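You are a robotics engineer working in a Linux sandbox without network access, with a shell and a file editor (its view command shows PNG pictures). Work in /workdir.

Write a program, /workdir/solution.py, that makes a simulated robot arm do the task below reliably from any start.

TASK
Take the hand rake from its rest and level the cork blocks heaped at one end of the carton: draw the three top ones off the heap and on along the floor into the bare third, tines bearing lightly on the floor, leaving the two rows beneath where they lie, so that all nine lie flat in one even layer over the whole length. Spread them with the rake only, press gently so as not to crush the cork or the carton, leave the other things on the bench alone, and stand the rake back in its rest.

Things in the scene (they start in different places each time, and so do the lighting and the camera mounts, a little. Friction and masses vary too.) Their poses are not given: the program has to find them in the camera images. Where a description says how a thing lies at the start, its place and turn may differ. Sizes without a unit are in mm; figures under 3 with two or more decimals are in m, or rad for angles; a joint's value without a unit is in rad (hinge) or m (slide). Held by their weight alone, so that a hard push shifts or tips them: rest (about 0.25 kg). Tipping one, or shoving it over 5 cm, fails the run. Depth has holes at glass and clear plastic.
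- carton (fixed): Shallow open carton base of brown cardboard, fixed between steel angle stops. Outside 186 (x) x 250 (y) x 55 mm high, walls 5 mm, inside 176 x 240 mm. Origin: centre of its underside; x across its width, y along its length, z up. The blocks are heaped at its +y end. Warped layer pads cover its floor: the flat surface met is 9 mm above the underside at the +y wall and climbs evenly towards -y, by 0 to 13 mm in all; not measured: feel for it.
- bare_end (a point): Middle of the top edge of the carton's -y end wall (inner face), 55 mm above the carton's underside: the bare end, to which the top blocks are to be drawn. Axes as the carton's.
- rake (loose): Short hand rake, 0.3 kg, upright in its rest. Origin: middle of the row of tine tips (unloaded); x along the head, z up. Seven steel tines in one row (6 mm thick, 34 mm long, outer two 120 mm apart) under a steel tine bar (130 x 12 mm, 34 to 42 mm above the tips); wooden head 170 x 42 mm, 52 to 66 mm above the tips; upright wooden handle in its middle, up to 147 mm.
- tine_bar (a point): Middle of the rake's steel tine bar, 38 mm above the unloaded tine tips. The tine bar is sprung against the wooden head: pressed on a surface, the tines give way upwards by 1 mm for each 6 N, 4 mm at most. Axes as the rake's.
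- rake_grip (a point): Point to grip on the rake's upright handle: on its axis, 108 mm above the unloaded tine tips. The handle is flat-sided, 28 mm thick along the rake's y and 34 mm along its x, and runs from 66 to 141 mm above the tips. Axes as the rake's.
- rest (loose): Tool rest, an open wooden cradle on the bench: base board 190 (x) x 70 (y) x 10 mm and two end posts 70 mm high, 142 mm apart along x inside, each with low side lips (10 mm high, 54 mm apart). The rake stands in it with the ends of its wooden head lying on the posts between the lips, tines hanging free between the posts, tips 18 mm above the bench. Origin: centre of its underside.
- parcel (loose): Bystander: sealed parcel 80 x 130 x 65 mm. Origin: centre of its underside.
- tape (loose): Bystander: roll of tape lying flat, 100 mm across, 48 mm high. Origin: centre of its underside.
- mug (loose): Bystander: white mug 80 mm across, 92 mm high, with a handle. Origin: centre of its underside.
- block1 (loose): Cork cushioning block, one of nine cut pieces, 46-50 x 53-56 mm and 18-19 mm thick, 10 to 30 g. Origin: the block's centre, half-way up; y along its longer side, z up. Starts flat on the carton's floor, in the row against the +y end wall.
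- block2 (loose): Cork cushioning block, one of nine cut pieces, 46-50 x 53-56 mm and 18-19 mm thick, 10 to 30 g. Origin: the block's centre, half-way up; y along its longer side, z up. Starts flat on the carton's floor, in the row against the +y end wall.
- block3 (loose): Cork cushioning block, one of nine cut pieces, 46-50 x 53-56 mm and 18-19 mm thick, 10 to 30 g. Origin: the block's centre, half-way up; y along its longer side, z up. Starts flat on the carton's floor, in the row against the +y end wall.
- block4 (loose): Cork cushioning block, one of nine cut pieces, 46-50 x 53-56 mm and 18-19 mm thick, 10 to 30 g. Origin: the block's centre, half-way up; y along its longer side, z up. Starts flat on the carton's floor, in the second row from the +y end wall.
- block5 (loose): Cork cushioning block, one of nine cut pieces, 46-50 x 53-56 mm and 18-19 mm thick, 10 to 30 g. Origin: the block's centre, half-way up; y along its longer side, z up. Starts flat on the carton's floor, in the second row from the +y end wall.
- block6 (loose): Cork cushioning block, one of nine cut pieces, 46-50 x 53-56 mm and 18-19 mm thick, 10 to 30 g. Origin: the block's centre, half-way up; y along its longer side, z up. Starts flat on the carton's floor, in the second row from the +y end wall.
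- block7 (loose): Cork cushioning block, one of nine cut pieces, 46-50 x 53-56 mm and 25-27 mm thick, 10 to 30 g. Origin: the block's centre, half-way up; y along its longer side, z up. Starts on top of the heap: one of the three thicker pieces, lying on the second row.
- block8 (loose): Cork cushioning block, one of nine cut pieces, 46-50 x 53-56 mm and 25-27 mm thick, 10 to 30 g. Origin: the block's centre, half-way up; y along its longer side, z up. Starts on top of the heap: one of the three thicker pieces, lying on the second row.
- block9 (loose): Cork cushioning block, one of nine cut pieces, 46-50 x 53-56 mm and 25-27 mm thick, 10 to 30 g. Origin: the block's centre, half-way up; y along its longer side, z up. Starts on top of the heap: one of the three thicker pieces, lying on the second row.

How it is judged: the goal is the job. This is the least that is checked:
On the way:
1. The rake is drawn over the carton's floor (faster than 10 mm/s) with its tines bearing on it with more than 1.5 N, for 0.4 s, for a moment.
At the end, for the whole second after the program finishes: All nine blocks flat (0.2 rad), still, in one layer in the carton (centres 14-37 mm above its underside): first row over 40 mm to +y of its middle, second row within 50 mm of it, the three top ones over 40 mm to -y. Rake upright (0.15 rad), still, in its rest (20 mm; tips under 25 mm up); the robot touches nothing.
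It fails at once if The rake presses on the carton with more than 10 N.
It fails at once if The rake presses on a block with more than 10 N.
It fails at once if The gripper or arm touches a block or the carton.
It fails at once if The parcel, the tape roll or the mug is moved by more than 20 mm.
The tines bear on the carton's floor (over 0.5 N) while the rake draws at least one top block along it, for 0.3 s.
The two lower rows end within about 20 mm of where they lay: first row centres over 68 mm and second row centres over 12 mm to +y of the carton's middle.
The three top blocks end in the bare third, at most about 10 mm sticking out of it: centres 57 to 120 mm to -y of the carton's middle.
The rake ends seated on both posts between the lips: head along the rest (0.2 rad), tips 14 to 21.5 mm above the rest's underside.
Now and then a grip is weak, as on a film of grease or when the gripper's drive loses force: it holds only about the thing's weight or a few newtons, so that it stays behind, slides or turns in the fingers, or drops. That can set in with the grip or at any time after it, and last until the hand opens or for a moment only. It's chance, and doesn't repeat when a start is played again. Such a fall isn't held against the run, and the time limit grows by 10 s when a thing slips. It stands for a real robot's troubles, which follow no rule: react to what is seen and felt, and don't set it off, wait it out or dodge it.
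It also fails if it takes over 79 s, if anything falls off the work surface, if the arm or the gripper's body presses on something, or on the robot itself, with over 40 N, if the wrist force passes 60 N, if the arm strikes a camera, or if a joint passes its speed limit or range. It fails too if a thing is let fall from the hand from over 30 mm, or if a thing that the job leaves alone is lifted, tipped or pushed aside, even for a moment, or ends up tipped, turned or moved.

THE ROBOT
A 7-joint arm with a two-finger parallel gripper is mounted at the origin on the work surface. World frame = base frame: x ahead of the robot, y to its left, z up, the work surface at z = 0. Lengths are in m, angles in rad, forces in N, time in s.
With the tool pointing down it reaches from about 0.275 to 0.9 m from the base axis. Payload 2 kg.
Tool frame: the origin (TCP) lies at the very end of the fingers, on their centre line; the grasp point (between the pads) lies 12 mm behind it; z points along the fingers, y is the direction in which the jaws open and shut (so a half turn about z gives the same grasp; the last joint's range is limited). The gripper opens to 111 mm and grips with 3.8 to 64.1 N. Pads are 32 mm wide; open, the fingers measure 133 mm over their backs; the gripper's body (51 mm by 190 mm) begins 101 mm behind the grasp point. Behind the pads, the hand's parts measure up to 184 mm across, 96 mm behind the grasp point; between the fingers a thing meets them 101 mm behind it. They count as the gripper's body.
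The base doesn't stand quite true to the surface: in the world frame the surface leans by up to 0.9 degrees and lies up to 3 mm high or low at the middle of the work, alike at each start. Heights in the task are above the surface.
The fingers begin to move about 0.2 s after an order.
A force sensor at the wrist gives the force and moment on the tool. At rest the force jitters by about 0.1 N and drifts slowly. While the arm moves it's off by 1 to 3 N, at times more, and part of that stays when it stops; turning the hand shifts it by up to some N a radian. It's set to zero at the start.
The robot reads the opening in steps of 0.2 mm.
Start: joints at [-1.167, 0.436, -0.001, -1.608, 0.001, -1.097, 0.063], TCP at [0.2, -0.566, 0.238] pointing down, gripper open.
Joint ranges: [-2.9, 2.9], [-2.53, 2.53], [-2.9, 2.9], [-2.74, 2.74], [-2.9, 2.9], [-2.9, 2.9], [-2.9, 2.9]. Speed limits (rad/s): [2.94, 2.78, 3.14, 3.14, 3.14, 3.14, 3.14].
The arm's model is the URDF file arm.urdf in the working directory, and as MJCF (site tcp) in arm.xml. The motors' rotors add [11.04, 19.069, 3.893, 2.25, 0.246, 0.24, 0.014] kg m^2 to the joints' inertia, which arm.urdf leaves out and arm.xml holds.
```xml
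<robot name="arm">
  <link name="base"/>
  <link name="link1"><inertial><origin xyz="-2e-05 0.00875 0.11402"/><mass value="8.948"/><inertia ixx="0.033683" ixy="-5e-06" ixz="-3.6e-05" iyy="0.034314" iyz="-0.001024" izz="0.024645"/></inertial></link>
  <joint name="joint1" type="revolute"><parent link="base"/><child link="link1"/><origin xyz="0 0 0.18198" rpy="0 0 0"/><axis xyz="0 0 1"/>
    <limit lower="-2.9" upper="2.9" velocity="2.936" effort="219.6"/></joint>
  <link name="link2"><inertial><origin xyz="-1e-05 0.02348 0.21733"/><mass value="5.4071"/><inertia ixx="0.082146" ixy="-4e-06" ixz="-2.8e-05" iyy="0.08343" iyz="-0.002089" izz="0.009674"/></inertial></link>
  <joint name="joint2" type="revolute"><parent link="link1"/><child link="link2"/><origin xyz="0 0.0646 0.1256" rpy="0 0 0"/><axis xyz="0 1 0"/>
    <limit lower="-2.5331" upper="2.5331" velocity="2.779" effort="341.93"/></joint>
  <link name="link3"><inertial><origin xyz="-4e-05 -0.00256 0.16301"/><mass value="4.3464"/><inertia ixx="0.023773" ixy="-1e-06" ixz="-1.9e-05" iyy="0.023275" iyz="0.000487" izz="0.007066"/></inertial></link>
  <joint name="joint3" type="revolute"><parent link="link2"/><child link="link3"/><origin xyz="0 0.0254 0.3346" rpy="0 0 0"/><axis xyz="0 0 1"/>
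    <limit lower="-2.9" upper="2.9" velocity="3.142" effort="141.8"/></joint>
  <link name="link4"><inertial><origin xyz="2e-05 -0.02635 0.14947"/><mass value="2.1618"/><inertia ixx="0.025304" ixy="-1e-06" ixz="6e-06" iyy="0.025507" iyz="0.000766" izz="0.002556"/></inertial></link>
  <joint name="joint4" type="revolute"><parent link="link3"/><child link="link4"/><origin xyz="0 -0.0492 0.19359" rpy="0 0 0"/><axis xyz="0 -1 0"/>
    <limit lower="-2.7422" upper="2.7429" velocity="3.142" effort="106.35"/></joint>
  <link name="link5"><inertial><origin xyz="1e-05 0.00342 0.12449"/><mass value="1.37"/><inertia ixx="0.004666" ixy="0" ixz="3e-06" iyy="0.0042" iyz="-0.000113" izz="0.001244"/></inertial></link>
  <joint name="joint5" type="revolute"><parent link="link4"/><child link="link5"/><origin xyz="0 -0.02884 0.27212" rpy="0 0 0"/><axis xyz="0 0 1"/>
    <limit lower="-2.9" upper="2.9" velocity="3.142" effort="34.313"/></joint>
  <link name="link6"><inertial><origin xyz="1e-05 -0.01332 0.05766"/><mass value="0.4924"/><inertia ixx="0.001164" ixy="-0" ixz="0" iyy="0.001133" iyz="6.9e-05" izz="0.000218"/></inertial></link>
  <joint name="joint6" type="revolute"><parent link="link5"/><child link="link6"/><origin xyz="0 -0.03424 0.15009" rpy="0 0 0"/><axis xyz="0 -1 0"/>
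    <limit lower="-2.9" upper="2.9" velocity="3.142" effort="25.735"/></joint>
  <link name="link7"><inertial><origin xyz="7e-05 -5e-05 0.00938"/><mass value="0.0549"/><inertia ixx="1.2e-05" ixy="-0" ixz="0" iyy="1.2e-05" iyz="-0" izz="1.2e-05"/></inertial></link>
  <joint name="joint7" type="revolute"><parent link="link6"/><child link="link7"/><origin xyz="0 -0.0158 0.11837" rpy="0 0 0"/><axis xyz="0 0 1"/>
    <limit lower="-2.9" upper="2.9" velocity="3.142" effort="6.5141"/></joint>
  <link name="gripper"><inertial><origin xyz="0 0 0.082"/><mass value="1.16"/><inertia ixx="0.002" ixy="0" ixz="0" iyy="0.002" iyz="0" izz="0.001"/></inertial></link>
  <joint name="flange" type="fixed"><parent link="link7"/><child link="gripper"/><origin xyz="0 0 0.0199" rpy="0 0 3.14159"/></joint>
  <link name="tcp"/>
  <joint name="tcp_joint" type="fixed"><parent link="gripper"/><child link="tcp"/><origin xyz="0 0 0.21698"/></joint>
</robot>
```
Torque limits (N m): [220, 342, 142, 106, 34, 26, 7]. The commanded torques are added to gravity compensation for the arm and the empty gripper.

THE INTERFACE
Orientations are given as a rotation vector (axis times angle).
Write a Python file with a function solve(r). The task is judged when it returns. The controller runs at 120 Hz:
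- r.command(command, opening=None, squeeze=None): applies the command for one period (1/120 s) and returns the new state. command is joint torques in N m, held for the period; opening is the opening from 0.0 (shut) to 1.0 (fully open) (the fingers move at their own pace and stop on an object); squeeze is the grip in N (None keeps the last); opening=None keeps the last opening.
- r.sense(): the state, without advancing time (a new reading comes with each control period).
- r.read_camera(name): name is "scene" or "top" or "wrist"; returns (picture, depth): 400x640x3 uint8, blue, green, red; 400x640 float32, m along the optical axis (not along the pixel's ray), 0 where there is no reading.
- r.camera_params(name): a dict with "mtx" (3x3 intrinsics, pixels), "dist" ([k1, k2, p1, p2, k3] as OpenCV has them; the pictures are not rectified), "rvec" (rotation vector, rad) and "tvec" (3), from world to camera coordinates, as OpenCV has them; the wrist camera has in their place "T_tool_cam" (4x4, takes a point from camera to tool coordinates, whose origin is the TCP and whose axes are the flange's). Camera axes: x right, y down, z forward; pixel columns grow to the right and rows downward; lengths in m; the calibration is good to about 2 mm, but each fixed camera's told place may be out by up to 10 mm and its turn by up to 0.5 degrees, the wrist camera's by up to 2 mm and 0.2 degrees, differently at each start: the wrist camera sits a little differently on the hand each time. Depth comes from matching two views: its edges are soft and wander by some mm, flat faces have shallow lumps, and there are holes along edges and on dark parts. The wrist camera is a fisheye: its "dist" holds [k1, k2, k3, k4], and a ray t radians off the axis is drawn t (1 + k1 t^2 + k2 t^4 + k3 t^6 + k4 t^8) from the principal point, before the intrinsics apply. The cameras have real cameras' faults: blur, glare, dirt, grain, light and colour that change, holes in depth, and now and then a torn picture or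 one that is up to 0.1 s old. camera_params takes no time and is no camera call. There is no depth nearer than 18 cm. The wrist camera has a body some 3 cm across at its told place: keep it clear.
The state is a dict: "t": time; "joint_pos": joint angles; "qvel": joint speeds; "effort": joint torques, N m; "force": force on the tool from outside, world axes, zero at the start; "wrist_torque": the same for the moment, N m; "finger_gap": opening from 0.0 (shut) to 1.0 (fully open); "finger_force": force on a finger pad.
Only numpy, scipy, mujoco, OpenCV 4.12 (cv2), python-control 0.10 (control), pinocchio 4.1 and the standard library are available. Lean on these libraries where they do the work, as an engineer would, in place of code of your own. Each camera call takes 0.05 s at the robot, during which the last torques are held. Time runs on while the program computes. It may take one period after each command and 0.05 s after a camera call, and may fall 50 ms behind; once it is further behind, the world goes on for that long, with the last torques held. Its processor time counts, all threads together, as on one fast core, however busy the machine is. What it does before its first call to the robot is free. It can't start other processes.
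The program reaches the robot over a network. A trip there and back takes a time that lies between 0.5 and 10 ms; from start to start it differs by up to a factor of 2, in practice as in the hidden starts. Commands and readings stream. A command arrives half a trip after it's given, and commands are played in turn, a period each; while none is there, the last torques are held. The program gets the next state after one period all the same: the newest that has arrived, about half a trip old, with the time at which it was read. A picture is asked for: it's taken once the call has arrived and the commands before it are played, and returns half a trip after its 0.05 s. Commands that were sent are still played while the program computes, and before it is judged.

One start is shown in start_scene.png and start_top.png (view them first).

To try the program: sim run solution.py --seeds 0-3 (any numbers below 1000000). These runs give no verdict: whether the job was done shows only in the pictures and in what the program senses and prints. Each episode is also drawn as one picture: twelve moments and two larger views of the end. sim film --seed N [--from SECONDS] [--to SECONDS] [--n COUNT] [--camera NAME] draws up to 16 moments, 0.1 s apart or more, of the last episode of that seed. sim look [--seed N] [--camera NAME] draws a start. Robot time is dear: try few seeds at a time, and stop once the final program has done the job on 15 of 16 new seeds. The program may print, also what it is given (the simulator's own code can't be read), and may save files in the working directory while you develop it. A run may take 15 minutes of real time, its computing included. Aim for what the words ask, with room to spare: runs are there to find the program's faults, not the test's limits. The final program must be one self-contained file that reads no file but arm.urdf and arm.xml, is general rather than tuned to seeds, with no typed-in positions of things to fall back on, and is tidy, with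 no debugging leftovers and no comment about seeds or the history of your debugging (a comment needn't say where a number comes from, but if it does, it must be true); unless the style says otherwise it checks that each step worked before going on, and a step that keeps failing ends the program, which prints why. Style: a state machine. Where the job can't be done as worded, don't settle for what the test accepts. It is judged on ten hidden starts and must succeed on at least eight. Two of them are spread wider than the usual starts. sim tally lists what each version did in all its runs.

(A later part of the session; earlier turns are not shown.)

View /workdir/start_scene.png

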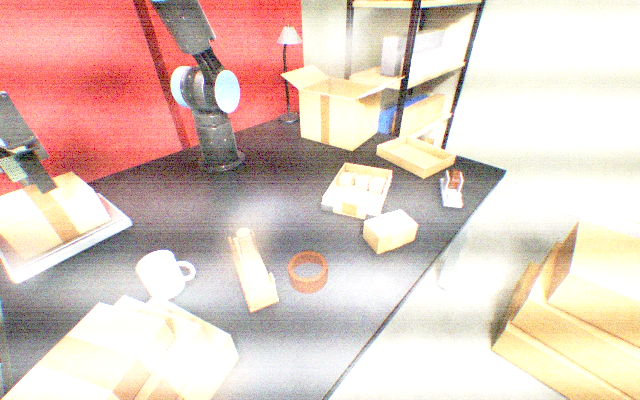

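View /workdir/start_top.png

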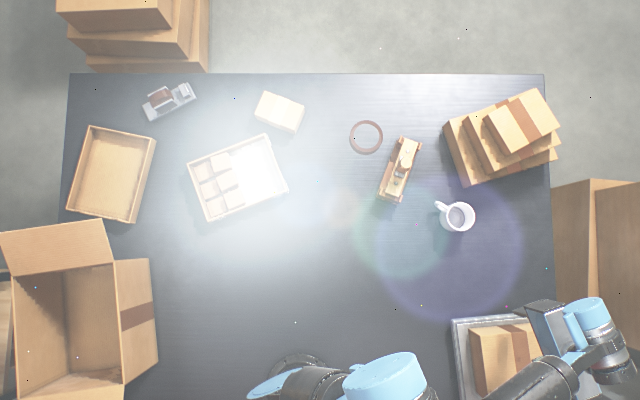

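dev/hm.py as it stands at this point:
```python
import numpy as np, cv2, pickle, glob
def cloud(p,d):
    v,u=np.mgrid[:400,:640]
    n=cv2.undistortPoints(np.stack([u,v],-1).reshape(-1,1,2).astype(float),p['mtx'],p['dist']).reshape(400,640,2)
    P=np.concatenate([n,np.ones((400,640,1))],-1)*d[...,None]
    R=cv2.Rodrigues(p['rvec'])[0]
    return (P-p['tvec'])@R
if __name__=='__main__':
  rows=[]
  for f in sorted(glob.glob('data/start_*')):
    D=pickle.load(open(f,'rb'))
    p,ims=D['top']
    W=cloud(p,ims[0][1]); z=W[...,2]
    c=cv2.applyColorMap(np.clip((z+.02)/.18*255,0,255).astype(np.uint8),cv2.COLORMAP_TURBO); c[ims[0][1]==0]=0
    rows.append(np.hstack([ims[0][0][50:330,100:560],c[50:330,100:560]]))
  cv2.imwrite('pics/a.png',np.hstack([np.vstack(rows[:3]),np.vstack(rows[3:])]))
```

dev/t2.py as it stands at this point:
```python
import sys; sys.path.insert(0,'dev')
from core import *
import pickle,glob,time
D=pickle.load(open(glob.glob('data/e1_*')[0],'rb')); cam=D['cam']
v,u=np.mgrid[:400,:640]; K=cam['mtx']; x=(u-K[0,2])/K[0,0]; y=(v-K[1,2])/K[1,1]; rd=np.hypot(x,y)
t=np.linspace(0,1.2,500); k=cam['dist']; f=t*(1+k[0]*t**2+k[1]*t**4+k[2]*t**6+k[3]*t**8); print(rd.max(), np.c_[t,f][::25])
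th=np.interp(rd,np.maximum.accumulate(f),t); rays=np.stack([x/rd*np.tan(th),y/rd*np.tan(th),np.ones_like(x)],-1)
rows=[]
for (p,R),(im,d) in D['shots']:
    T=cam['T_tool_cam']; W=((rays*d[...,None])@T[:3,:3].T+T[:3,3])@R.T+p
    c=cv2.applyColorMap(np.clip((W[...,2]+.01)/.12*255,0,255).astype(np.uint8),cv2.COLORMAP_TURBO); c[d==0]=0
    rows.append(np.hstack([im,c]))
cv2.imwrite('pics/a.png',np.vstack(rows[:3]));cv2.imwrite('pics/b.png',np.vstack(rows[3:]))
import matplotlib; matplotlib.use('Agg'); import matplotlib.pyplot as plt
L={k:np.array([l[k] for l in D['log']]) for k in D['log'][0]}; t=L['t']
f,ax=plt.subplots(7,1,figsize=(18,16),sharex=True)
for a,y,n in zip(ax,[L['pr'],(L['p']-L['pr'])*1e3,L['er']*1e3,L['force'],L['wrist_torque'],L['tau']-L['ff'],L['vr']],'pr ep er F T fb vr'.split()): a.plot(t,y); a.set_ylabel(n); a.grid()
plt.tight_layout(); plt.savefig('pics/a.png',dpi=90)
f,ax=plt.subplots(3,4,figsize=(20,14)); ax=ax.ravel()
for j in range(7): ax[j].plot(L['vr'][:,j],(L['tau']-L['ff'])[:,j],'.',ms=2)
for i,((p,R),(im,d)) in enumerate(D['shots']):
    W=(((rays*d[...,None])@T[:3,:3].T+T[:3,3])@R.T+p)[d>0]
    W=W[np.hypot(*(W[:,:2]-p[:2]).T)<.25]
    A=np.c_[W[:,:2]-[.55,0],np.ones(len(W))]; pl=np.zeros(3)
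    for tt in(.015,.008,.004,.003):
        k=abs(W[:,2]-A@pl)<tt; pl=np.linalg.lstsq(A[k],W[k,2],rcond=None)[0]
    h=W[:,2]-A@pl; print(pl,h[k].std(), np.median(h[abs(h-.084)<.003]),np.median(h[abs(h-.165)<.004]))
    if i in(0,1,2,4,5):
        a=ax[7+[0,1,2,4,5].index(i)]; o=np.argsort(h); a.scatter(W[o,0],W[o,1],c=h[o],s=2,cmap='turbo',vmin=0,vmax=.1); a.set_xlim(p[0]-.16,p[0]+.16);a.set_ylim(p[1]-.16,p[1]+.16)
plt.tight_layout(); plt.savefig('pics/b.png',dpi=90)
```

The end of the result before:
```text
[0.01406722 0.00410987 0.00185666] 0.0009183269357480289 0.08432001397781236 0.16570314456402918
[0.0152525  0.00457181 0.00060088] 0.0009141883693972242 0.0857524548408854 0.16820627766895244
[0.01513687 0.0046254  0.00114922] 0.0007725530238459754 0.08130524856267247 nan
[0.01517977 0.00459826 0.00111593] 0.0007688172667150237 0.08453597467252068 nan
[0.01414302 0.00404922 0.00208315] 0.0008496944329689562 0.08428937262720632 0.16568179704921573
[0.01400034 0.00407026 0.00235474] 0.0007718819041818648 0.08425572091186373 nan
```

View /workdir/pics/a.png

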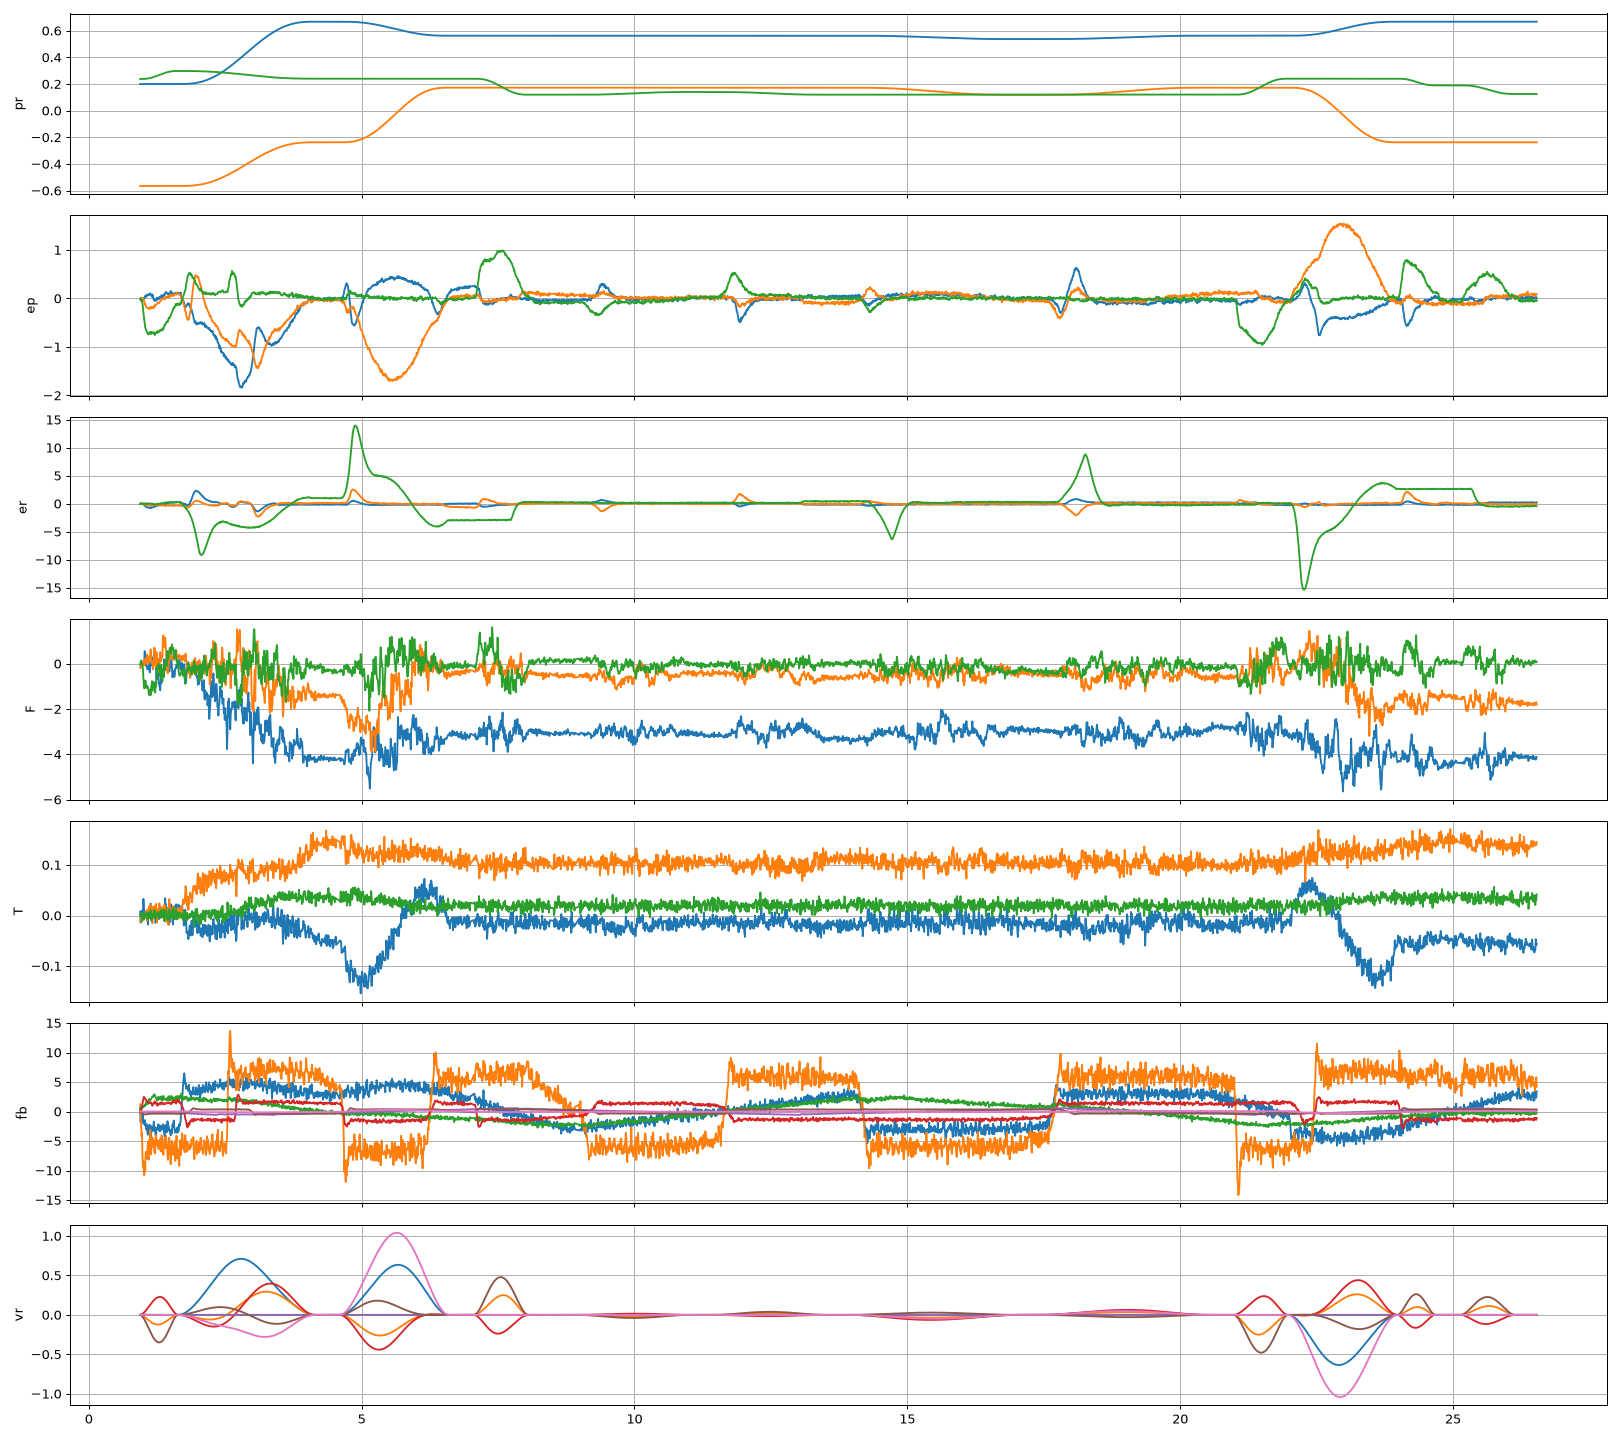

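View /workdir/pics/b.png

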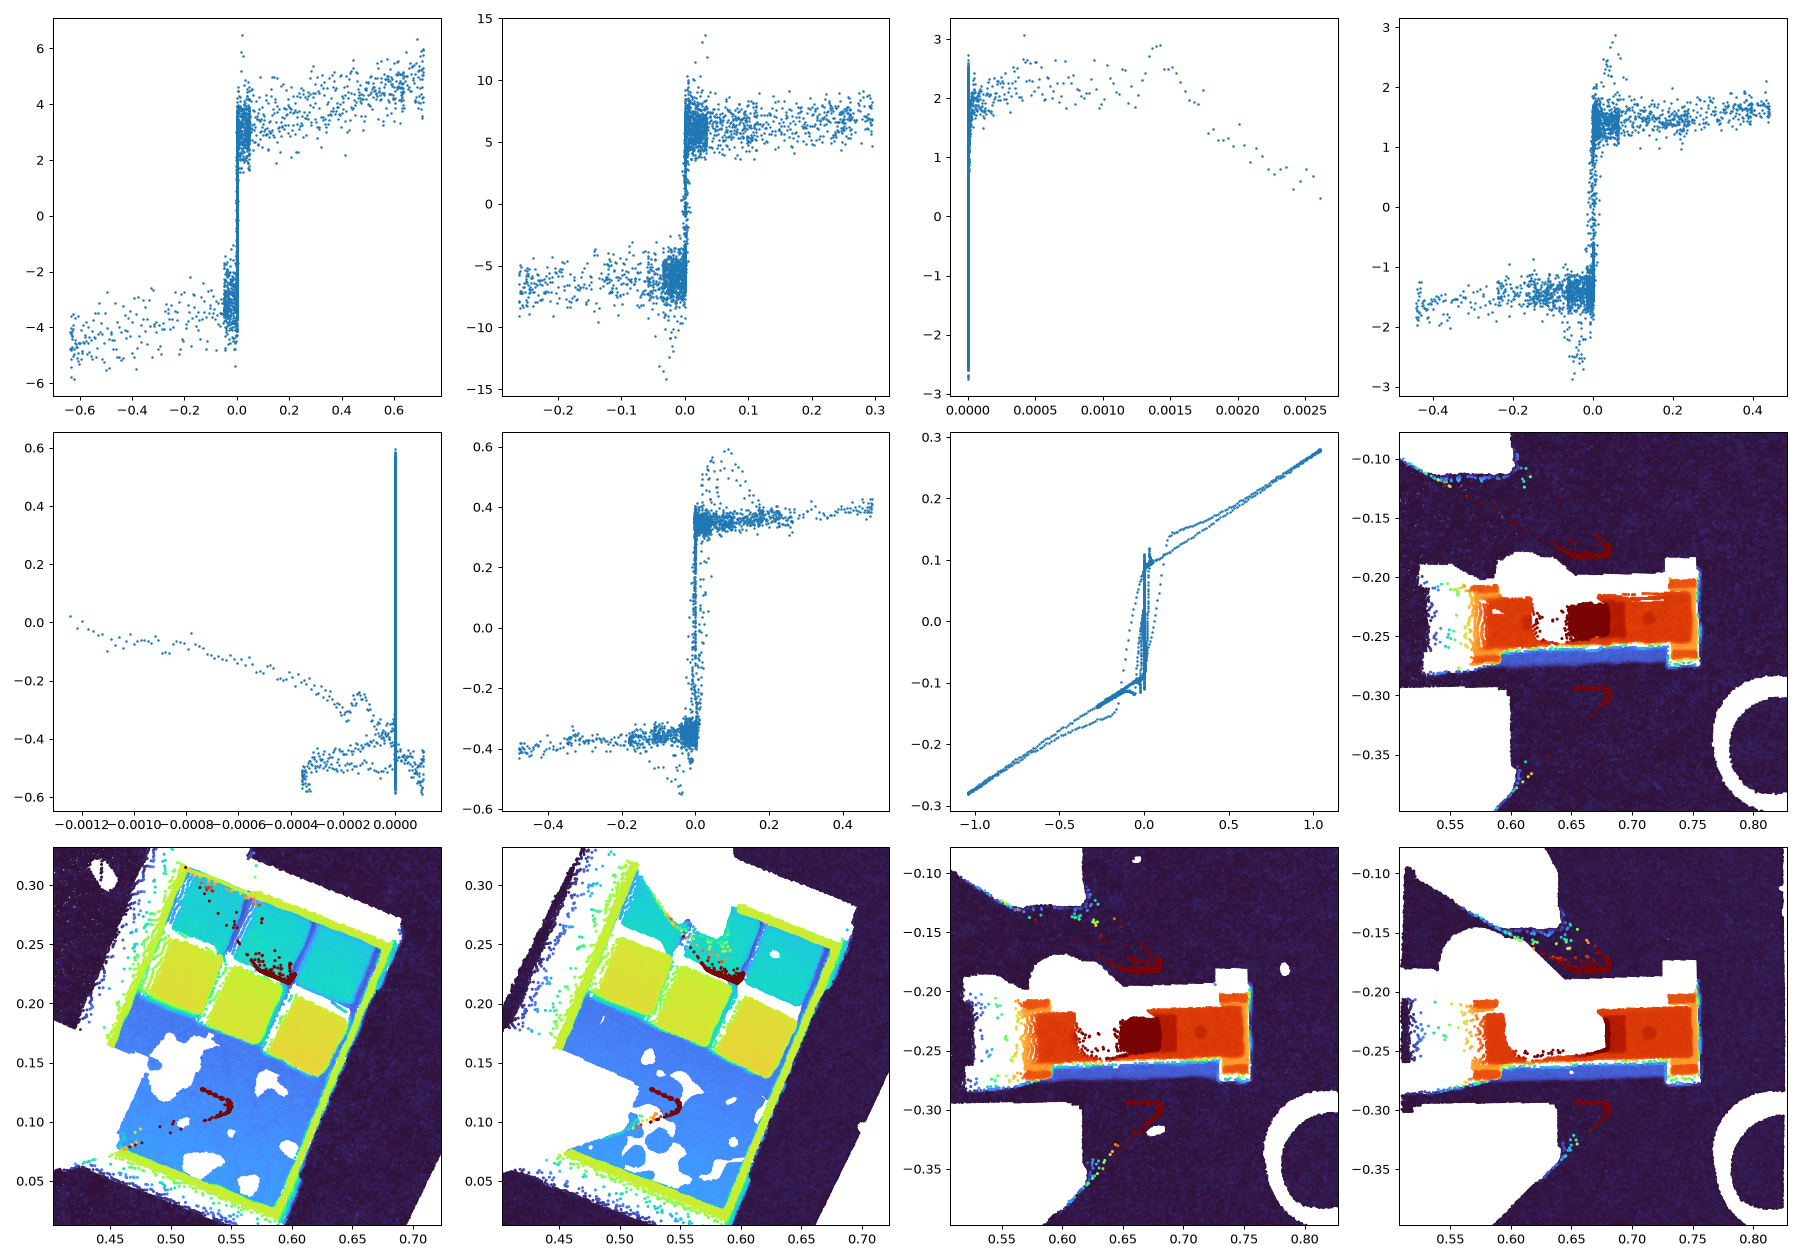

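```bash
cd /workdir; cat > solution.py <<'E'
"""Level the cork blocks in the carton with the hand rake.

Poses are 4x4 matrices; units are m, rad, N and s. A shape is an array of boxes, each
(centre x, y, z, size x, y, z) in the thing's own frame. The state machine is class Job.
"""
from collections import Counter, deque
from types import SimpleNamespace

import cv2
import mujoco
import numpy as np
from numpy.linalg import inv, norm
from scipy.optimize import least_squares
from scipy.spatial.transform import Rotation

cv2.setNumThreads(1)

DT = 1 / 120
UP = np.array([0.0, 0.0, 1.0])

RAKE = 1e-3 * np.array([
    (0, 0, 59, 170, 42, 14),       # head
    (0, 0, 106.5, 34, 28, 81),     # handle
    (0, 0, 38, 130, 12, 8),        # tine bar
    (0, 0, 17, 126, 6, 34)])       # row of tines
REST = 1e-3 * np.array(
    [(0, 0, 5, 190, 70, 10)]
    + [(x, 0, 40, 22, 66, 60) for x in (-82, 82)]
    + [(x, y, 75, 22, 6, 10) for x in (-82, 82) for y in (-30, 30)])
CARTON = 1e-3 * np.array([(0, 0, 27.5, 186, 250, 55)])

# What the top camera's soft depth shows: patches (x, y, size x, size y, height), later over earlier.
CARTON_RELIEF = 1e-3 * np.array([(0, 0, 226, 290, 0), (0, 0, 186, 250, 40), (0, 0, 172, 236, 17),
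                                 (0, 90, 172, 56, 31), (0, 35, 165, 55, 55)])
REST_RELIEF = 1e-3 * np.array([(0, 0, 230, 110, 0), (0, 0, 190, 70, 20), (0, 0, 175, 46, 82),
                               (0, 0, 34, 30, 160)])

HALF_LENGTH = 0.120       # of the carton's inside
FLOOR_AT_HEAP = 0.009
THIN, THICK = 0.0185, 0.026
BLOCK_LENGTH = 0.0545
TINE_RADIUS = 0.003
SEAT_HEIGHT = 0.018       # of the tine tips, rake in its rest
GRIP_HEIGHT = 0.108
PAD_DEPTH = 0.012
FULL_OPENING = 0.111

SQUEEZE = 45.0
VIEW_HEIGHT = 0.24        # of the TCP
CARRY_HEIGHT = 0.105      # of the tine tips: clears the mug
SKIM_GAP = 0.0025         # between the tine tips and the lower rows
BEARING_FORCE = 3.5
DRAW_SPEED = 0.022
GOAL_Y = -0.081           # of the top blocks' centres in the carton


class StepFailed(Exception):
    """A step did not work; `retry` names the state to go on from, None ends the program."""

    def __init__(self, why, retry=None):
        super().__init__(why)
        self.retry = retry


# ---------------------------------------------------------------- geometry

def pose(xyz=(0, 0, 0), rotvec=(0, 0, 0)):
    T = np.eye(4)
    T[:3, :3] = cv2.Rodrigues(np.array(rotvec, float))[0]
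    T[:3, 3] = xyz
    return T


def shifted(T, offset):
    return pose(offset) @ T


def apply(T, points):
    return points @ T[:3, :3].T + T[:3, 3]


def difference(A, B):
    """Shift and rotation vector, in world axes, that take pose A to pose B."""
    return np.r_[B[:3, 3] - A[:3, 3], Rotation.from_matrix(B[:3, :3] @ A[:3, :3].T).as_rotvec()]


def advanced(A, step):
    T = pose(rotvec=step[3:]) @ A
    T[:3, 3] = A[:3, 3] + step[:3]
    return T


HALF_TURN = pose(rotvec=(0, 0, np.pi))
POINT_DOWN = pose(rotvec=(np.pi, 0, 0))
GRASP = pose((0, 0, GRIP_HEIGHT - PAD_DEPTH)) @ POINT_DOWN      # the tool in the rake's frame


def outward(T):
    """T or its half turn, whichever has x pointing away from the base (last joint mid-range)."""
    return T if T[:2, 0] @ T[:2, 3] >= 0 else T @ HALF_TURN


def distance(shape, T, points):
    """Signed distance of the points from the shape at pose T."""
    d = abs(apply(inv(T), points).T[:, None] - shape.T[:3, :, None]) - shape.T[3:, :, None] / 2
    return (norm(np.maximum(d, 0), axis=0) + np.minimum(d.max(0), 0)).min(0)


# ---------------------------------------------------------------- vision

ON_BENCH = [0, 1, 5]
IN_JAWS = [0, 1, 2, 4]
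ANY_WAY = [0, 1, 2, 3, 4, 5]


def fit_pose(residual, T, freedoms, scales=(0.005, 0.0015)):
    """Robustly minimise residual(pose) near T over some of the six freedoms of T's frame."""
    def moved(x):
        step = np.zeros(6)
        step[freedoms] = x
        return T @ pose(step[:3], 10 * step[3:])

    x = np.zeros(len(freedoms))
    for scale in scales:
        x = least_squares(lambda x: residual(moved(x)), x, loss="cauchy", f_scale=scale,
                          x_scale=0.01, ftol=1e-4, gtol=None, max_nfev=20).x
    return moved(x)


def thinned(points, count):
    return points[np.random.default_rng(0).permutation(len(points))[:count]]


def bench_frame(points, xy, yaw):
    """Frame at xy lying in the bench surface that the points show."""
    points = points[abs(points[:, 2]) < 0.035][::7]
    A = np.c_[points[:, :2] - xy, np.ones(len(points))]
    plane = np.array([0, 0, np.median(points[:, 2])])
    for band in (0.015, 0.008, 0.005, 0.003):
        on = abs(points[:, 2] - A @ plane) < band
        plane = np.linalg.lstsq(A[on], points[on, 2], rcond=None)[0]
    return pose((*xy, plane[2]), (plane[1], -plane[0], 0)) @ pose(rotvec=yaw * UP)


def height_map(points, corner, cell, size):
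    """Mean height in each cell of a grid, and which cells hold any points."""
    ij = np.floor((points[:, :2] - corner) / cell).astype(int)
    inside = ((ij >= 0) & (ij < size)).all(1)
    index = np.ravel_multi_index(ij[inside].T, size)
    count = np.bincount(index, minlength=np.prod(size)).reshape(size)
    total = np.bincount(index, points[inside, 2], np.prod(size)).reshape(size)
    return (total / np.maximum(count, 1)).astype(np.float32), count > 0


def find_relief(points, relief, yaw_span):
    """Best match of a relief within the arm's reach: (rms height error, pose)."""
    cell, corner, size = 0.006, np.array([0.1, -0.75]), (150, 250)
    height, seen = height_map(points[points[:, 2] > -0.04], corner, cell, size)
    seen = seen.astype(np.float32)
    X, Y = np.mgrid[-31:32, -31:32] * cell

    def correlate(image, kernel):
        return cv2.filter2D(image, -1, kernel, borderType=cv2.BORDER_CONSTANT)

    best = (np.inf, None)
    for yaw in np.arange(0, yaw_span, np.radians(6)):
        x, y = np.cos(yaw) * X + np.sin(yaw) * Y, np.cos(yaw) * Y - np.sin(yaw) * X
        model, mask = np.zeros((2, *X.shape), np.float32)
        for cx, cy, sx, sy, z in relief:
            patch = (abs(x - cx) < sx / 2) & (abs(y - cy) < sy / 2)
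            model[patch], mask[patch] = z, 1
        count = correlate(seen, mask)
        error = correlate(height ** 2, mask) - 2 * correlate(height, model) + correlate(seen, model ** 2)
        error = np.where(count > 0.6 * mask.sum(), error / np.maximum(count, 1), np.inf)
        at = np.unravel_index(error.argmin(), size)
        if error[at] < best[0]:
            best = (error[at], pose((*(corner + (np.array(at) + 0.5) * cell), 0), yaw * UP))
    return np.sqrt(best[0]), best[1]


def find_carton(points, guess):
    """The carton's pose from a close view, or None unless all four rims are seen."""
    T = bench_frame(points, guess[:2, 3], np.arctan2(guess[1, 0], guess[0, 0]))
    x, y, z = apply(inv(T), points).T
    high = thinned(points[(abs(x) < 0.12) & (abs(y) < 0.15) & (abs(z - 0.053) < 0.006)], 2500)
    if len(high) < 300:
        return None
    T = fit_pose(lambda T: np.maximum(distance(CARTON * (1, 1, 1, 1, 1, 2), T, high), 0), T, ON_BENCH)
    x, y, _ = apply(inv(T), high).T
    rims = [np.sum(abs(v - at) < 0.003) for v, at in ((x, 0.0905), (-x, 0.0905), (y, 0.1225), (-y, 0.1225))]
    return T if min(rims) > 10 else None


def floor_height(y, slope):
    return FLOOR_AT_HEAP + slope * (HALF_LENGTH - y)


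def find_slope(local):
    """Rise of the floor towards -y, from points in the carton's frame."""
    x, y, z = local[(abs(local[:, 0]) < 0.078) & (abs(local[:, 1]) < 0.11)][::3].T
    slopes = np.linspace(0, 0.06, 31)
    above = z - floor_height(y, slopes[:, None])
    votes = sum(np.exp(-((above - level) / 0.0015) ** 2).sum(1) for level in (0, THIN, THIN + THICK))
    return slopes[votes.argmax()]


def read_blocks(local, slope):
    """How the blocks lie in each of the three lanes along the carton; None if that can't be seen."""
    cell, corner, size = 0.003, np.array([-0.081, -0.114]), (54, 76)
    height, seen = height_map(local[local[:, 2] < 0.085], corner, cell, size)
    x, y = corner[:, None, None] + (np.indices(size) + 0.5) * cell
    above = height - floor_height(y, slope)

    def faces(low, high):
        mask = (seen & (above > low) & (above < high)).astype(np.uint8)
        return cv2.morphologyEx(mask, cv2.MORPH_OPEN, np.ones((3, 3)), borderValue=0) > 0

    thin, thick = faces(THIN - 0.004, (THIN + THICK) / 2), faces((THIN + THICK) / 2, 0.07)
    lanes = []
    for middle in (-0.056, 0, 0.056):
        lane = abs(x - middle) < 0.02
        top, low = thick & lane, thin & lane
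        if top.sum() < 60 or low.sum() < 40:
            return None
        front, rear = np.percentile(y[top], (1, 99))
        lanes.append(SimpleNamespace(
            front=front, rear=rear, centre=(front + rear) / 2, low_front=np.percentile(y[low], 1),
            flat=np.percentile(above[top], 95) < THICK + 0.004))
    return lanes


def find_rest(points, guess):
    """Poses of the rest and of the rake standing in it; (None, None) if they aren't seen so."""
    rest = bench_frame(points, guess[:2, 3], np.arctan2(guess[1, 0], guess[0, 0]))
    x, y, z = apply(inv(rest), points).T
    near = thinned(points[(abs(x) < 0.12) & (abs(y) < 0.06) & (z > 0.06) & (z < 0.18)], 1500)
    if len(near) < 300:
        return None, None
    seat = pose(SEAT_HEIGHT * UP)

    def misfit(rest, rake):
        return np.minimum(distance(REST, rest, near), distance(RAKE, rake, near))

    rest = fit_pose(lambda T: misfit(T, T @ seat), rest, ON_BENCH)
    rake = fit_pose(lambda T: misfit(rest, T), rest @ seat, ON_BENCH, (0.0015,))
    rest = fit_pose(lambda T: misfit(T, rake), rest, ON_BENCH, (0.0015,))
    x, y, z = apply(inv(rake), near).T
    ends = [z[(abs(side * x - 0.065) < 0.015) & (abs(y) < 0.016)] for side in (-1, 1)]
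    seated = all(len(end) > 10 and abs(np.median(end) - 0.066) < 0.003 for end in ends)
    return (rest, rake) if seated else (None, None)


class Camera:
    """Turns depth pictures into points: in the world's frame, or the tool's for the wrist camera."""

    def __init__(self, robot, name):
        self.robot, self.name = robot, name
        params = robot.camera_params(name)
        matrix, dist = np.array(params["mtx"]), np.array(params["dist"])
        pixels = np.mgrid[:400, :640][::-1].reshape(2, -1).T[:, None].astype(float, order="C")
        if "T_tool_cam" in params:
            rays = cv2.fisheye.undistortPoints(pixels, matrix, dist)
            self.mount = np.array(params["T_tool_cam"])
        else:
            rays = cv2.undistortPoints(pixels, matrix, dist)
            self.mount = inv(pose(params["tvec"], params["rvec"]))
        self.rays = np.dstack([rays.reshape(400, 640, 2), np.ones((400, 640))])

    def points(self):
        depth = self.robot.read_camera(self.name)[1]
        kernel = np.ones((3, 3))
        jump = cv2.dilate(depth, kernel) - cv2.erode(np.where(depth > 0, depth, np.float32(9)), kernel)
        good = (depth > 0) & (jump < 0.03 * depth)       # drops the points smeared across edges
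        return apply(self.mount, self.rays[good] * depth[good, None])


# ---------------------------------------------------------------- arm

class Arm:
    """Computed-torque tracking of tool poses. Joint 3 stays at zero, which settles the redundancy."""

    BANDWIDTH = 25.0
    FRICTION = np.array([2.4, 4.8, 1.7, 1.1, 0.38, 0.28, 0.08])
    VISCOUS = np.array([2.5, 2.5, 1.0, 0.5, 0.1, 0.1, 0.17])

    def __init__(self, robot):
        self.model = mujoco.MjModel.from_xml_path("arm.xml")
        self.model.opt.gravity[:] = 0
        self.data = mujoco.MjData(self.model)
        self.robot = robot
        self.state = robot.sense()
        self.q = self.state["joint_pos"].copy()
        self.qvel, self.integral = np.zeros((2, 7))
        self.target = self.tool
        self.opening = FULL_OPENING
        self.payload = 0.0
        self.forces = deque([self.state["force"]], maxlen=60)

    @property
    def tool(self):
        return self.kinematics(self.state["joint_pos"])[0]

    @property
    def gap(self):
        return self.state["finger_gap"] * FULL_OPENING

    def force(self, seconds=0.04):
        return np.mean(list(self.forces)[-round(seconds / DT):], axis=0)

    def kinematics(self, q):
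        self.data.qpos[:] = q
        mujoco.mj_kinematics(self.model, self.data)
        mujoco.mj_comPos(self.model, self.data)
        T, J = np.eye(4), np.zeros((6, 7))
        T[:3, :3], T[:3, 3] = self.data.site_xmat[0].reshape(3, 3), self.data.site_xpos[0]
        mujoco.mj_jacSite(self.model, self.data, J[:3], J[3:], 0)
        return T, J

    def joint_step(self, q, target):
        T, J = self.kinematics(q)
        return np.insert(np.linalg.solve(np.delete(J, 2, 1), difference(T, target)), 2, 0)

    def send(self, torque):
        lift = self.kinematics(self.q)[1][2] * self.payload
        self.state = self.robot.command(torque + lift, self.opening / FULL_OPENING, SQUEEZE)
        self.forces.append(self.state["force"])

    def step(self, target):
        """Track the target pose for one period."""
        qvel = self.joint_step(self.q, target) / DT
        if abs(qvel).max() > 2.4:
            raise StepFailed("a move would be too fast for the joints")
        error = self.q - self.state["joint_pos"] - self.state["qvel"] * DT / 2
        spring = self.BANDWIDTH ** 2 * error
        self.integral += 6 * DT * spring
        self.data.qvel[:] = qvel
        self.data.qacc[:] = ((qvel - self.qvel) / DT + spring + self.integral
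                             + 1.6 * self.BANDWIDTH * (self.qvel - self.state["qvel"]))
        mujoco.mj_inverse(self.model, self.data)
        torque = self.data.qfrc_inverse + self.FRICTION * np.tanh(qvel / 0.004) + self.VISCOUS * qvel
        self.q, self.qvel, self.target = self.q + qvel * DT, qvel, target
        self.send(torque)

    def wait(self, seconds):
        for _ in range(round(seconds / DT)):
            self.step(self.target)

    def brake(self):
        twist = self.kinematics(self.q)[1] @ self.qvel
        for share in np.linspace(1, 0, 4 + int(abs(self.qvel).max() / (5 * DT)))[1:]:
            self.step(advanced(self.target, share * twist * DT))

    def park(self):
        """Leave the standing arm to its joint friction, so that torques may be held for long."""
        self.integral[:] = 0
        self.send(np.zeros(7))

    def plan(self, q, goal):
        """Joint angles along the straight tool path from q to goal; None if the arm can't follow it."""
        start = self.kinematics(q)[0]
        whole = difference(start, goal)
        path = [q]
        for share in np.linspace(0, 1, 3 + int(norm(whole[:3]) / 0.04 + norm(whole[3:]) / 0.12))[1:]:
            for _ in range(2):
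                q = q + self.joint_step(q, advanced(start, share * whole))
            if abs(q - path[-1]).max() > 0.5 or (abs(q) > self.model.jnt_range[:, 1] - 0.08).any():
                return None
            path.append(q)
        return np.array(path)

    def move(self, goal, speed=0.6, until=lambda: False):
        """Straight minimum-jerk move; stops early, and returns True, once until() holds."""
        path = self.plan(self.q, goal)
        if path is None:
            raise StepFailed("a pose is out of the arm's reach")
        start, whole = self.target, difference(self.target, goal)
        length, turn = norm(whole[:3]), abs(np.diff(path, axis=0)).max() * (len(path) - 1)
        seconds = max(0.25, 1.875 * length / speed, 1.875 * turn / 1.6, 2 * length ** 0.5, turn ** 0.5)
        for u in np.linspace(0, 1, int(seconds / DT) + 1)[1:]:
            self.step(advanced(start, u ** 3 * (10 - 15 * u + 6 * u * u) * whole))
            if until():
                self.brake()
                return True
        return False

    def set_fingers(self, opening):
        """Order an opening and wait until the fingers have stopped."""
        self.opening = opening
        self.wait(0.3)
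        for _ in range(25):
            before = self.gap
            self.wait(0.1)
            if abs(self.gap - before) < 0.0003:
                break


# ---------------------------------------------------------------- state machine

class Job:
    """Each state is a method that returns the next state's name, or raises StepFailed."""

    MAX_FAILURES = 4

    def __init__(self, robot):
        self.top, self.wrist = Camera(robot, "top"), Camera(robot, "wrist")
        self.arm = Arm(robot)
        self.failures = Counter()
        self.levelled = False

    def run(self):
        state = "survey"
        while state != "done":
            try:
                state = getattr(self, state)()
            except StepFailed as failure:
                self.arm.brake()
                self.failures[state] += 1
                print(f"{self.arm.state['t']:.1f} s, {state}: {failure}")
                if failure.retry is None or self.failures[state] >= self.MAX_FAILURES:
                    print(f"Giving up in state {state}: {failure}")
                    break
                state = failure.retry
        self.arm.park()

    def look(self):
        """World points from the wrist camera, once the arm has stood longer than a picture can lag."""
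        self.arm.wait(0.15)
        self.arm.park()
        return apply(self.arm.tool, self.wrist.points())

    def view_from_above(self, T, attempt=0):
        view = outward(T) @ pose((-0.035, 0.012 * attempt * (-1) ** attempt, VIEW_HEIGHT)) @ POINT_DOWN
        self.arm.move(view)
        return self.look()

    @property
    def held_rake(self):
        return self.arm.target @ self.hold

    @property
    def tips(self):
        """Where the middle of the tine tips is in the carton's frame."""
        return (inv(self.carton) @ self.held_rake)[:3, 3]

    def tool_for_tips(self, y, z):
        T = outward(self.carton).copy()
        T[:3, 3] = apply(self.carton, np.array([0, y, z]))
        return T @ inv(self.hold)

    def tare(self):
        self.arm.wait(0.3)
        self.zero = self.arm.force(0.2)

    def contact(self, seconds=0.04):
        return self.arm.force(seconds) - self.zero

    def measure_hold(self, points):
        local = apply(inv(self.arm.tool), points)
        local = local[(abs(local[:, 1]) < 0.03) & (local[:, 2] < 0.1)]
        near = thinned(local[distance(RAKE, self.hold, local) < 0.04], 500)
        hold = fit_pose(lambda T: distance(RAKE, T, near), self.hold, IN_JAWS)
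        print("hold", np.round(difference(self.hold, hold) * 1e3, 1), np.mean(abs(distance(RAKE, hold, near)) < .002))
        return hold

    def survey(self):
        self.arm.park()
        points = np.vstack([self.top.points() for _ in range(2)])
        points = apply(inv(bench_frame(points, (0, 0), 0)), points)
        carton_error, self.carton = find_relief(points, CARTON_RELIEF, 2 * np.pi)
        rest_error, self.rest = find_relief(points, REST_RELIEF, np.pi)
        print(carton_error, rest_error)
        if carton_error > 0.018 or rest_error > 0.028:
            raise StepFailed("the top camera doesn't show the carton and the rake", "survey")
        self.arm.move(shifted(self.arm.target, 0.05 * UP))
        return "view_carton"

    def view_carton(self):
        points = self.view_from_above(self.carton, self.failures["view_carton"])
        carton = find_carton(points, self.carton)
        if carton is None:
            raise StepFailed("the carton's rim isn't seen", "view_carton")
        print(difference(self.carton, carton))
        self.carton = carton
        local = apply(inv(carton), points)
        self.slope = find_slope(local)
        self.lanes = read_blocks(local, self.slope)
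        if self.lanes is None:
            raise StepFailed("the blocks aren't seen", "view_carton")
        self.edge = min(lane.front for lane in self.lanes)
        return "view_rake"

    def view_rake(self):
        rest, self.rake = find_rest(self.view_from_above(self.rest, self.failures["view_rake"]), self.rest)
        if rest is None:
            raise StepFailed("the rake isn't seen seated in its rest", "view_rake")
        print(difference(self.rest, rest), difference(rest, self.rake))
        self.rest = outward(rest)
        return "done" if self.levelled else "grasp"

    def grasp(self):
        arm = self.arm
        goal = outward(self.rake) @ GRASP
        arm.opening = 0.06
        arm.move(shifted(goal, 0.075 * UP))
        arm.move(goal)
        self.tare()
        arm.set_fingers(0)
        print(arm.gap, arm.state["finger_force"])
        self.hold = inv(arm.tool) @ outward(self.rake)
        return "lift"

    def lift(self):
        arm = self.arm
        arm.payload = 2.9
        arm.move(shifted(arm.target, 0.008 * UP), 0.03)
        arm.wait(.2)
        print("weight", self.contact(.15))
        self.measure_hold(self.look())
        arm.move(shifted(arm.target, (CARRY_HEIGHT - 0.026) * UP))
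        return "enter"

    def enter(self):
        arm = self.arm
        y = max(lane.rear for lane in self.lanes) + 0.015
        arm.move(self.tool_for_tips(y, CARRY_HEIGHT))
        self.measure_hold(self.look())
        z = floor_height(y, self.slope) + THIN + SKIM_GAP
        arm.move(self.tool_for_tips(y, z + 0.035))
        self.tare()
        if arm.move(self.tool_for_tips(y, z), 0.05, lambda: self.contact()[2] > 2):
            raise StepFailed("touch")
        return "draw_off"

    def draw_off(self):
        arm = self.arm
        self.tare()
        y = self.edge - 0.012
        z = floor_height(y, self.slope) + THIN + SKIM_GAP
        if arm.move(self.tool_for_tips(y, z), 0.05, lambda: norm(self.contact()) > 4):
            raise StepFailed("touch")
        self.look()
        return "feel_floor"

    def feel_floor(self):
        arm = self.arm
        y = self.tips[1] + 0.002
        arm.move(self.tool_for_tips(y, self.tips[2]))
        self.tare()
        z = floor_height(y, self.slope)
        if arm.move(self.tool_for_tips(y, z + 0.003), 0.025, lambda: self.contact()[2] > 2):
            raise StepFailed("touch")
        self.tare()
        return "draw_along"

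    def draw_along(self):
        _, y, z = self.tips
        end = GOAL_Y + BLOCK_LENGTH / 2 + TINE_RADIUS
        speed = climb = 0
        bearing = False
        while y > end:
            force = self.contact(0.025)
            bearing = bearing or force[2] > 0.8 * BEARING_FORCE
            climb += 0.3 * (np.clip(0.0012 * (force[2] - BEARING_FORCE), -0.005, 0.01) - climb)
            if bearing:
                speed = min(speed + 0.1 * DT, DRAW_SPEED, np.sqrt(0.2 * (y - end)) + 0.001)
            y -= speed * DT
            z += (climb + self.slope * speed) * DT
            self.arm.step(self.tool_for_tips(y, z))
        print("floor err", z - floor_height(y, self.slope))
        self.arm.brake()
        return "withdraw"

    def withdraw(self):
        _, y, z = self.tips
        self.arm.move(self.tool_for_tips(y + 0.006, z + 0.005))
        self.arm.move(self.tool_for_tips(y + 0.006, CARRY_HEIGHT))
        return "inspect"

    def inspect(self):
        self.arm.move(self.tool_for_tips(-0.18, CARRY_HEIGHT) @ pose((-0.06, 0, 0)))
        points = self.look()
        self.measure_hold(points)
        self.lanes = read_blocks(apply(inv(self.carton), points), self.slope)
        self.levelled = True
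        return "seat"

    def seat(self):
        arm = self.arm
        arm.move(self.rest @ pose(CARRY_HEIGHT * UP) @ inv(self.hold))
        self.measure_hold(self.look())
        arm.move(self.rest @ pose((SEAT_HEIGHT + 0.015) * UP) @ inv(self.hold))
        self.tare()
        print(arm.move(self.rest @ pose((SEAT_HEIGHT - 0.004) * UP) @ inv(self.hold), 0.02, lambda: self.contact()[2] > 2))
        print((inv(self.rest) @ self.held_rake)[:3, 3])
        arm.payload = 0
        arm.set_fingers(0.06)
        arm.opening = FULL_OPENING
        arm.move(shifted(arm.target, 0.075 * UP))
        return "view_rake"


def solve(r):
    Job(r).run()
E
cat > dev/run.py <<'E'
exec(open('solution.py').read())
import pickle, traceback, os
np.set_printoptions(precision=4,suppress=True,linewidth=160)
class Proxy:
    def __init__(s,r): s.r=r; s.log=[]; s.shots=[]; s.job=None; s.state=''; s.t0=0; s.fault=None
    def __getattr__(s,n): return getattr(s.r,n)
    def command(s,tau,o=None,sq=None):
        if s.fault: o,sq=s.fault(s,o,sq)
        st=s.r.command(tau,o,sq); s.log.append(dict(st,qr=s.job.arm.q,state=s.state,o=o)); return st
    def read_camera(s,n):
        x=s.r.read_camera(n); s.shots.append((n,s.state,s.job.arm.state['t'],s.job.arm.tool,x)); return x
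def solve(r,fault=None):
    p=Proxy(r); p.fault=fault; j=Job(p); p.job=j; trace=[]
    import re
    src=open('solution.py').read()
    for n in set(re.findall(r'"([a-z_]+)"',src)):
        if callable(getattr(Job,n,None)):
            def w(f=getattr(j,n),n=n):
                p.state=n; p.t0=j.arm.state['t']; trace.append('%s@%.1f'%(n,p.t0)); l=getattr(j,'lanes',None)
                try: return f()
                finally:
                    if getattr(j,'lanes',None) is not l and j.lanes: print(' ',n,'slope %.3f'%j.slope,' | '.join(' '.join('%s=%.0f'%(k,v*1e3 if k!='flat' else v) for k,v in vars(x).items()) for x in j.lanes))
            setattr(j,n,w)
    try: j.run()
    except Exception: traceback.print_exc(); print(traceback.format_exc())
    finally:
        tag=abs(int(r.camera_params('top')['tvec'][0]*1e7))
        print(tag,' '.join(trace))
        pickle.dump(dict(log=p.log,shots=p.shots,cams={n:r.camera_params(n) for n in('top','wrist','scene')},job={k:v for k,v in vars(j).items() if isinstance(v,(np.ndarray,float))}),open('data/run_%d.pkl'%tag,'wb'))
E
cat > dev/plot.py <<'E'
import sys,pickle,glob,os; sys.path.insert(0,'.')
from solution import *
import matplotlib; matplotlib.use('Agg'); import matplotlib.pyplot as plt
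class Fake:
    def __init__(s,D): s.D=D
    def sense(s): return s.D['log'][0]
    def camera_params(s,n): return s.D['cams'][n]
    def read_camera(s,n): return s.x
def load(tag):
    f=max(glob.glob('data/run_*'),key=os.path.getmtime) if tag=='last' else 'data/run_%s.pkl'%tag
    return pickle.load(open(f,'rb'))
if __name__=='__main__':
    D=load(sys.argv[1]); F=Fake(D); a=Arm(F)
    lo,hi=map(float,sys.argv[2:4]) if len(sys.argv)>2 else (0,99)
    log=[l for l in D['log'] if lo<=l['t']<=hi]
    L={k:np.array([l[k] for l in log]) for k in log[0]}; t=L['t']; C=inv(D['job']['carton'])
    P=np.array([(C@a.kinematics(q)[0]@inv(GRASP))[:3,3] for q in L['joint_pos']]); Pr=np.array([(C@a.kinematics(q)[0]@inv(GRASP))[:3,3] for q in L['qr']])
    f,ax=plt.subplots(7,1,figsize=(18,14),sharex=True)
    for x,y,n in zip(ax,[np.clip(P,-.12,.15)*1e3,np.clip((P-Pr)*1e3,-2,2),L['force']@C[:3,:3].T,L['wrist_torque']@C[:3,:3].T,L['finger_force'],np.clip(L['finger_gap']*111,20,40),L['qvel']],'tips err F T ff gap qvel'.split()): x.plot(t,y,lw=.8); x.set_ylabel(n); x.grid()
    for i in np.r_[0,np.nonzero(L['state'][1:]!=L['state'][:-1])[0]+1]:
        ax[0].text(t[i],150,L['state'][i],rotation=30)
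        for x in ax: x.axvline(t[i],c='k',lw=.4)
    plt.tight_layout(); plt.savefig('pics/a.png',dpi=90)
    cam=Camera(F,'wrist'); rows=[]
    for n,st,tt,T,(im,d) in D['shots']:
        if n!='wrist' or not lo<=tt<=hi: continue
        z=apply(C@T@cam.mount,cam.rays*d[...,None])[...,2]
        c=cv2.applyColorMap(np.clip((z+.005)/.1*255,0,255).astype(np.uint8),cv2.COLORMAP_TURBO); c[d==0]=0
        im=im.copy(); cv2.putText(im,'%s %.1f'%(st,tt),(10,390),0,.8,(0,255,255),2); rows.append(cv2.resize(np.hstack([im,c]),None,fx=.7,fy=.7))
    if len(rows)%2: rows.append(rows[0]*0)
    if rows: cv2.imwrite('pics/b.png',np.vstack([np.hstack(rows[i:i+2]) for i in range(0,len(rows),2)]))
E
sim run dev/run.py --seeds 0 && python3 dev/plot.py last
```

```text
seed 0: ran (30.62 s, 1.04 s of it while the program computed)
  peaks (forces smoothed over 0.04 s; joint_speed as a share of its limit): {'wrist_N': 8.5, 'joint_speed': 0.5}
  printed:
    0.011537414 0.017332256
    [-0.0152 -0.0017  0.0014  0.0051 -0.015   0.0342]
      view_carton slope 0.044 front=10 rear=62 centre=36 low_front=70 flat=0 | front=5 rear=59 centre=32 low_front=64 flat=0 | front=-2 rear=53 centre=26 low_front=67 flat=0
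    [-0.0122 -0.0004  0.0024  0.004  -0.0142  0.0289] [ 0.0055  0.0018  0.0181 -0.0004 -0.0001  0.0276]
    0.027840852671343765 44.778433442115784
    weight [ 0.6132 -0.0051 -2.8481]
    hold [-1.5 -1.6 -1.   0.   0.6 -0. ] 0.784
    hold [-1.4 -1.2 -1.1 -0.  -0.1  0. ] 0.838
    floor err -0.0004757413836139965
    hold [-1.7 -0.  -1.4 -0.  -3.8  0. ] 0.8
      inspect slope 0.044 front=-104 rear=-56 centre=-80 low_front=10 flat=1 | front=-107 rear=-56 centre=-81 low_front=7 flat=1 | front=-107 rear=-56 centre=-81 low_front=10 flat=1
    hold [-1.7 -1.  -1.3 -0.  -4.6  0. ] 0.796
    True
    [-0.      0.      0.0176]
    [-0.0004 -0.0004 -0.0001 -0.0001  0.0001 -0.0005] [ 0.001   0.0007  0.018   0.0003  0.0001 -0.0183]
    569924 survey@0.1 view_carton@1.3 view_rake@4.0 grasp@5.6 lift@7.6 enter@9.1 draw_off@12.8 feel_floor@16.7 draw_along@18.9 withdraw@21.9 inspect@22.7 seat@23.6 view_rake@28.4
seed 0 drawn, picture: /workdir/pics/film_8_0.png
1 run
```

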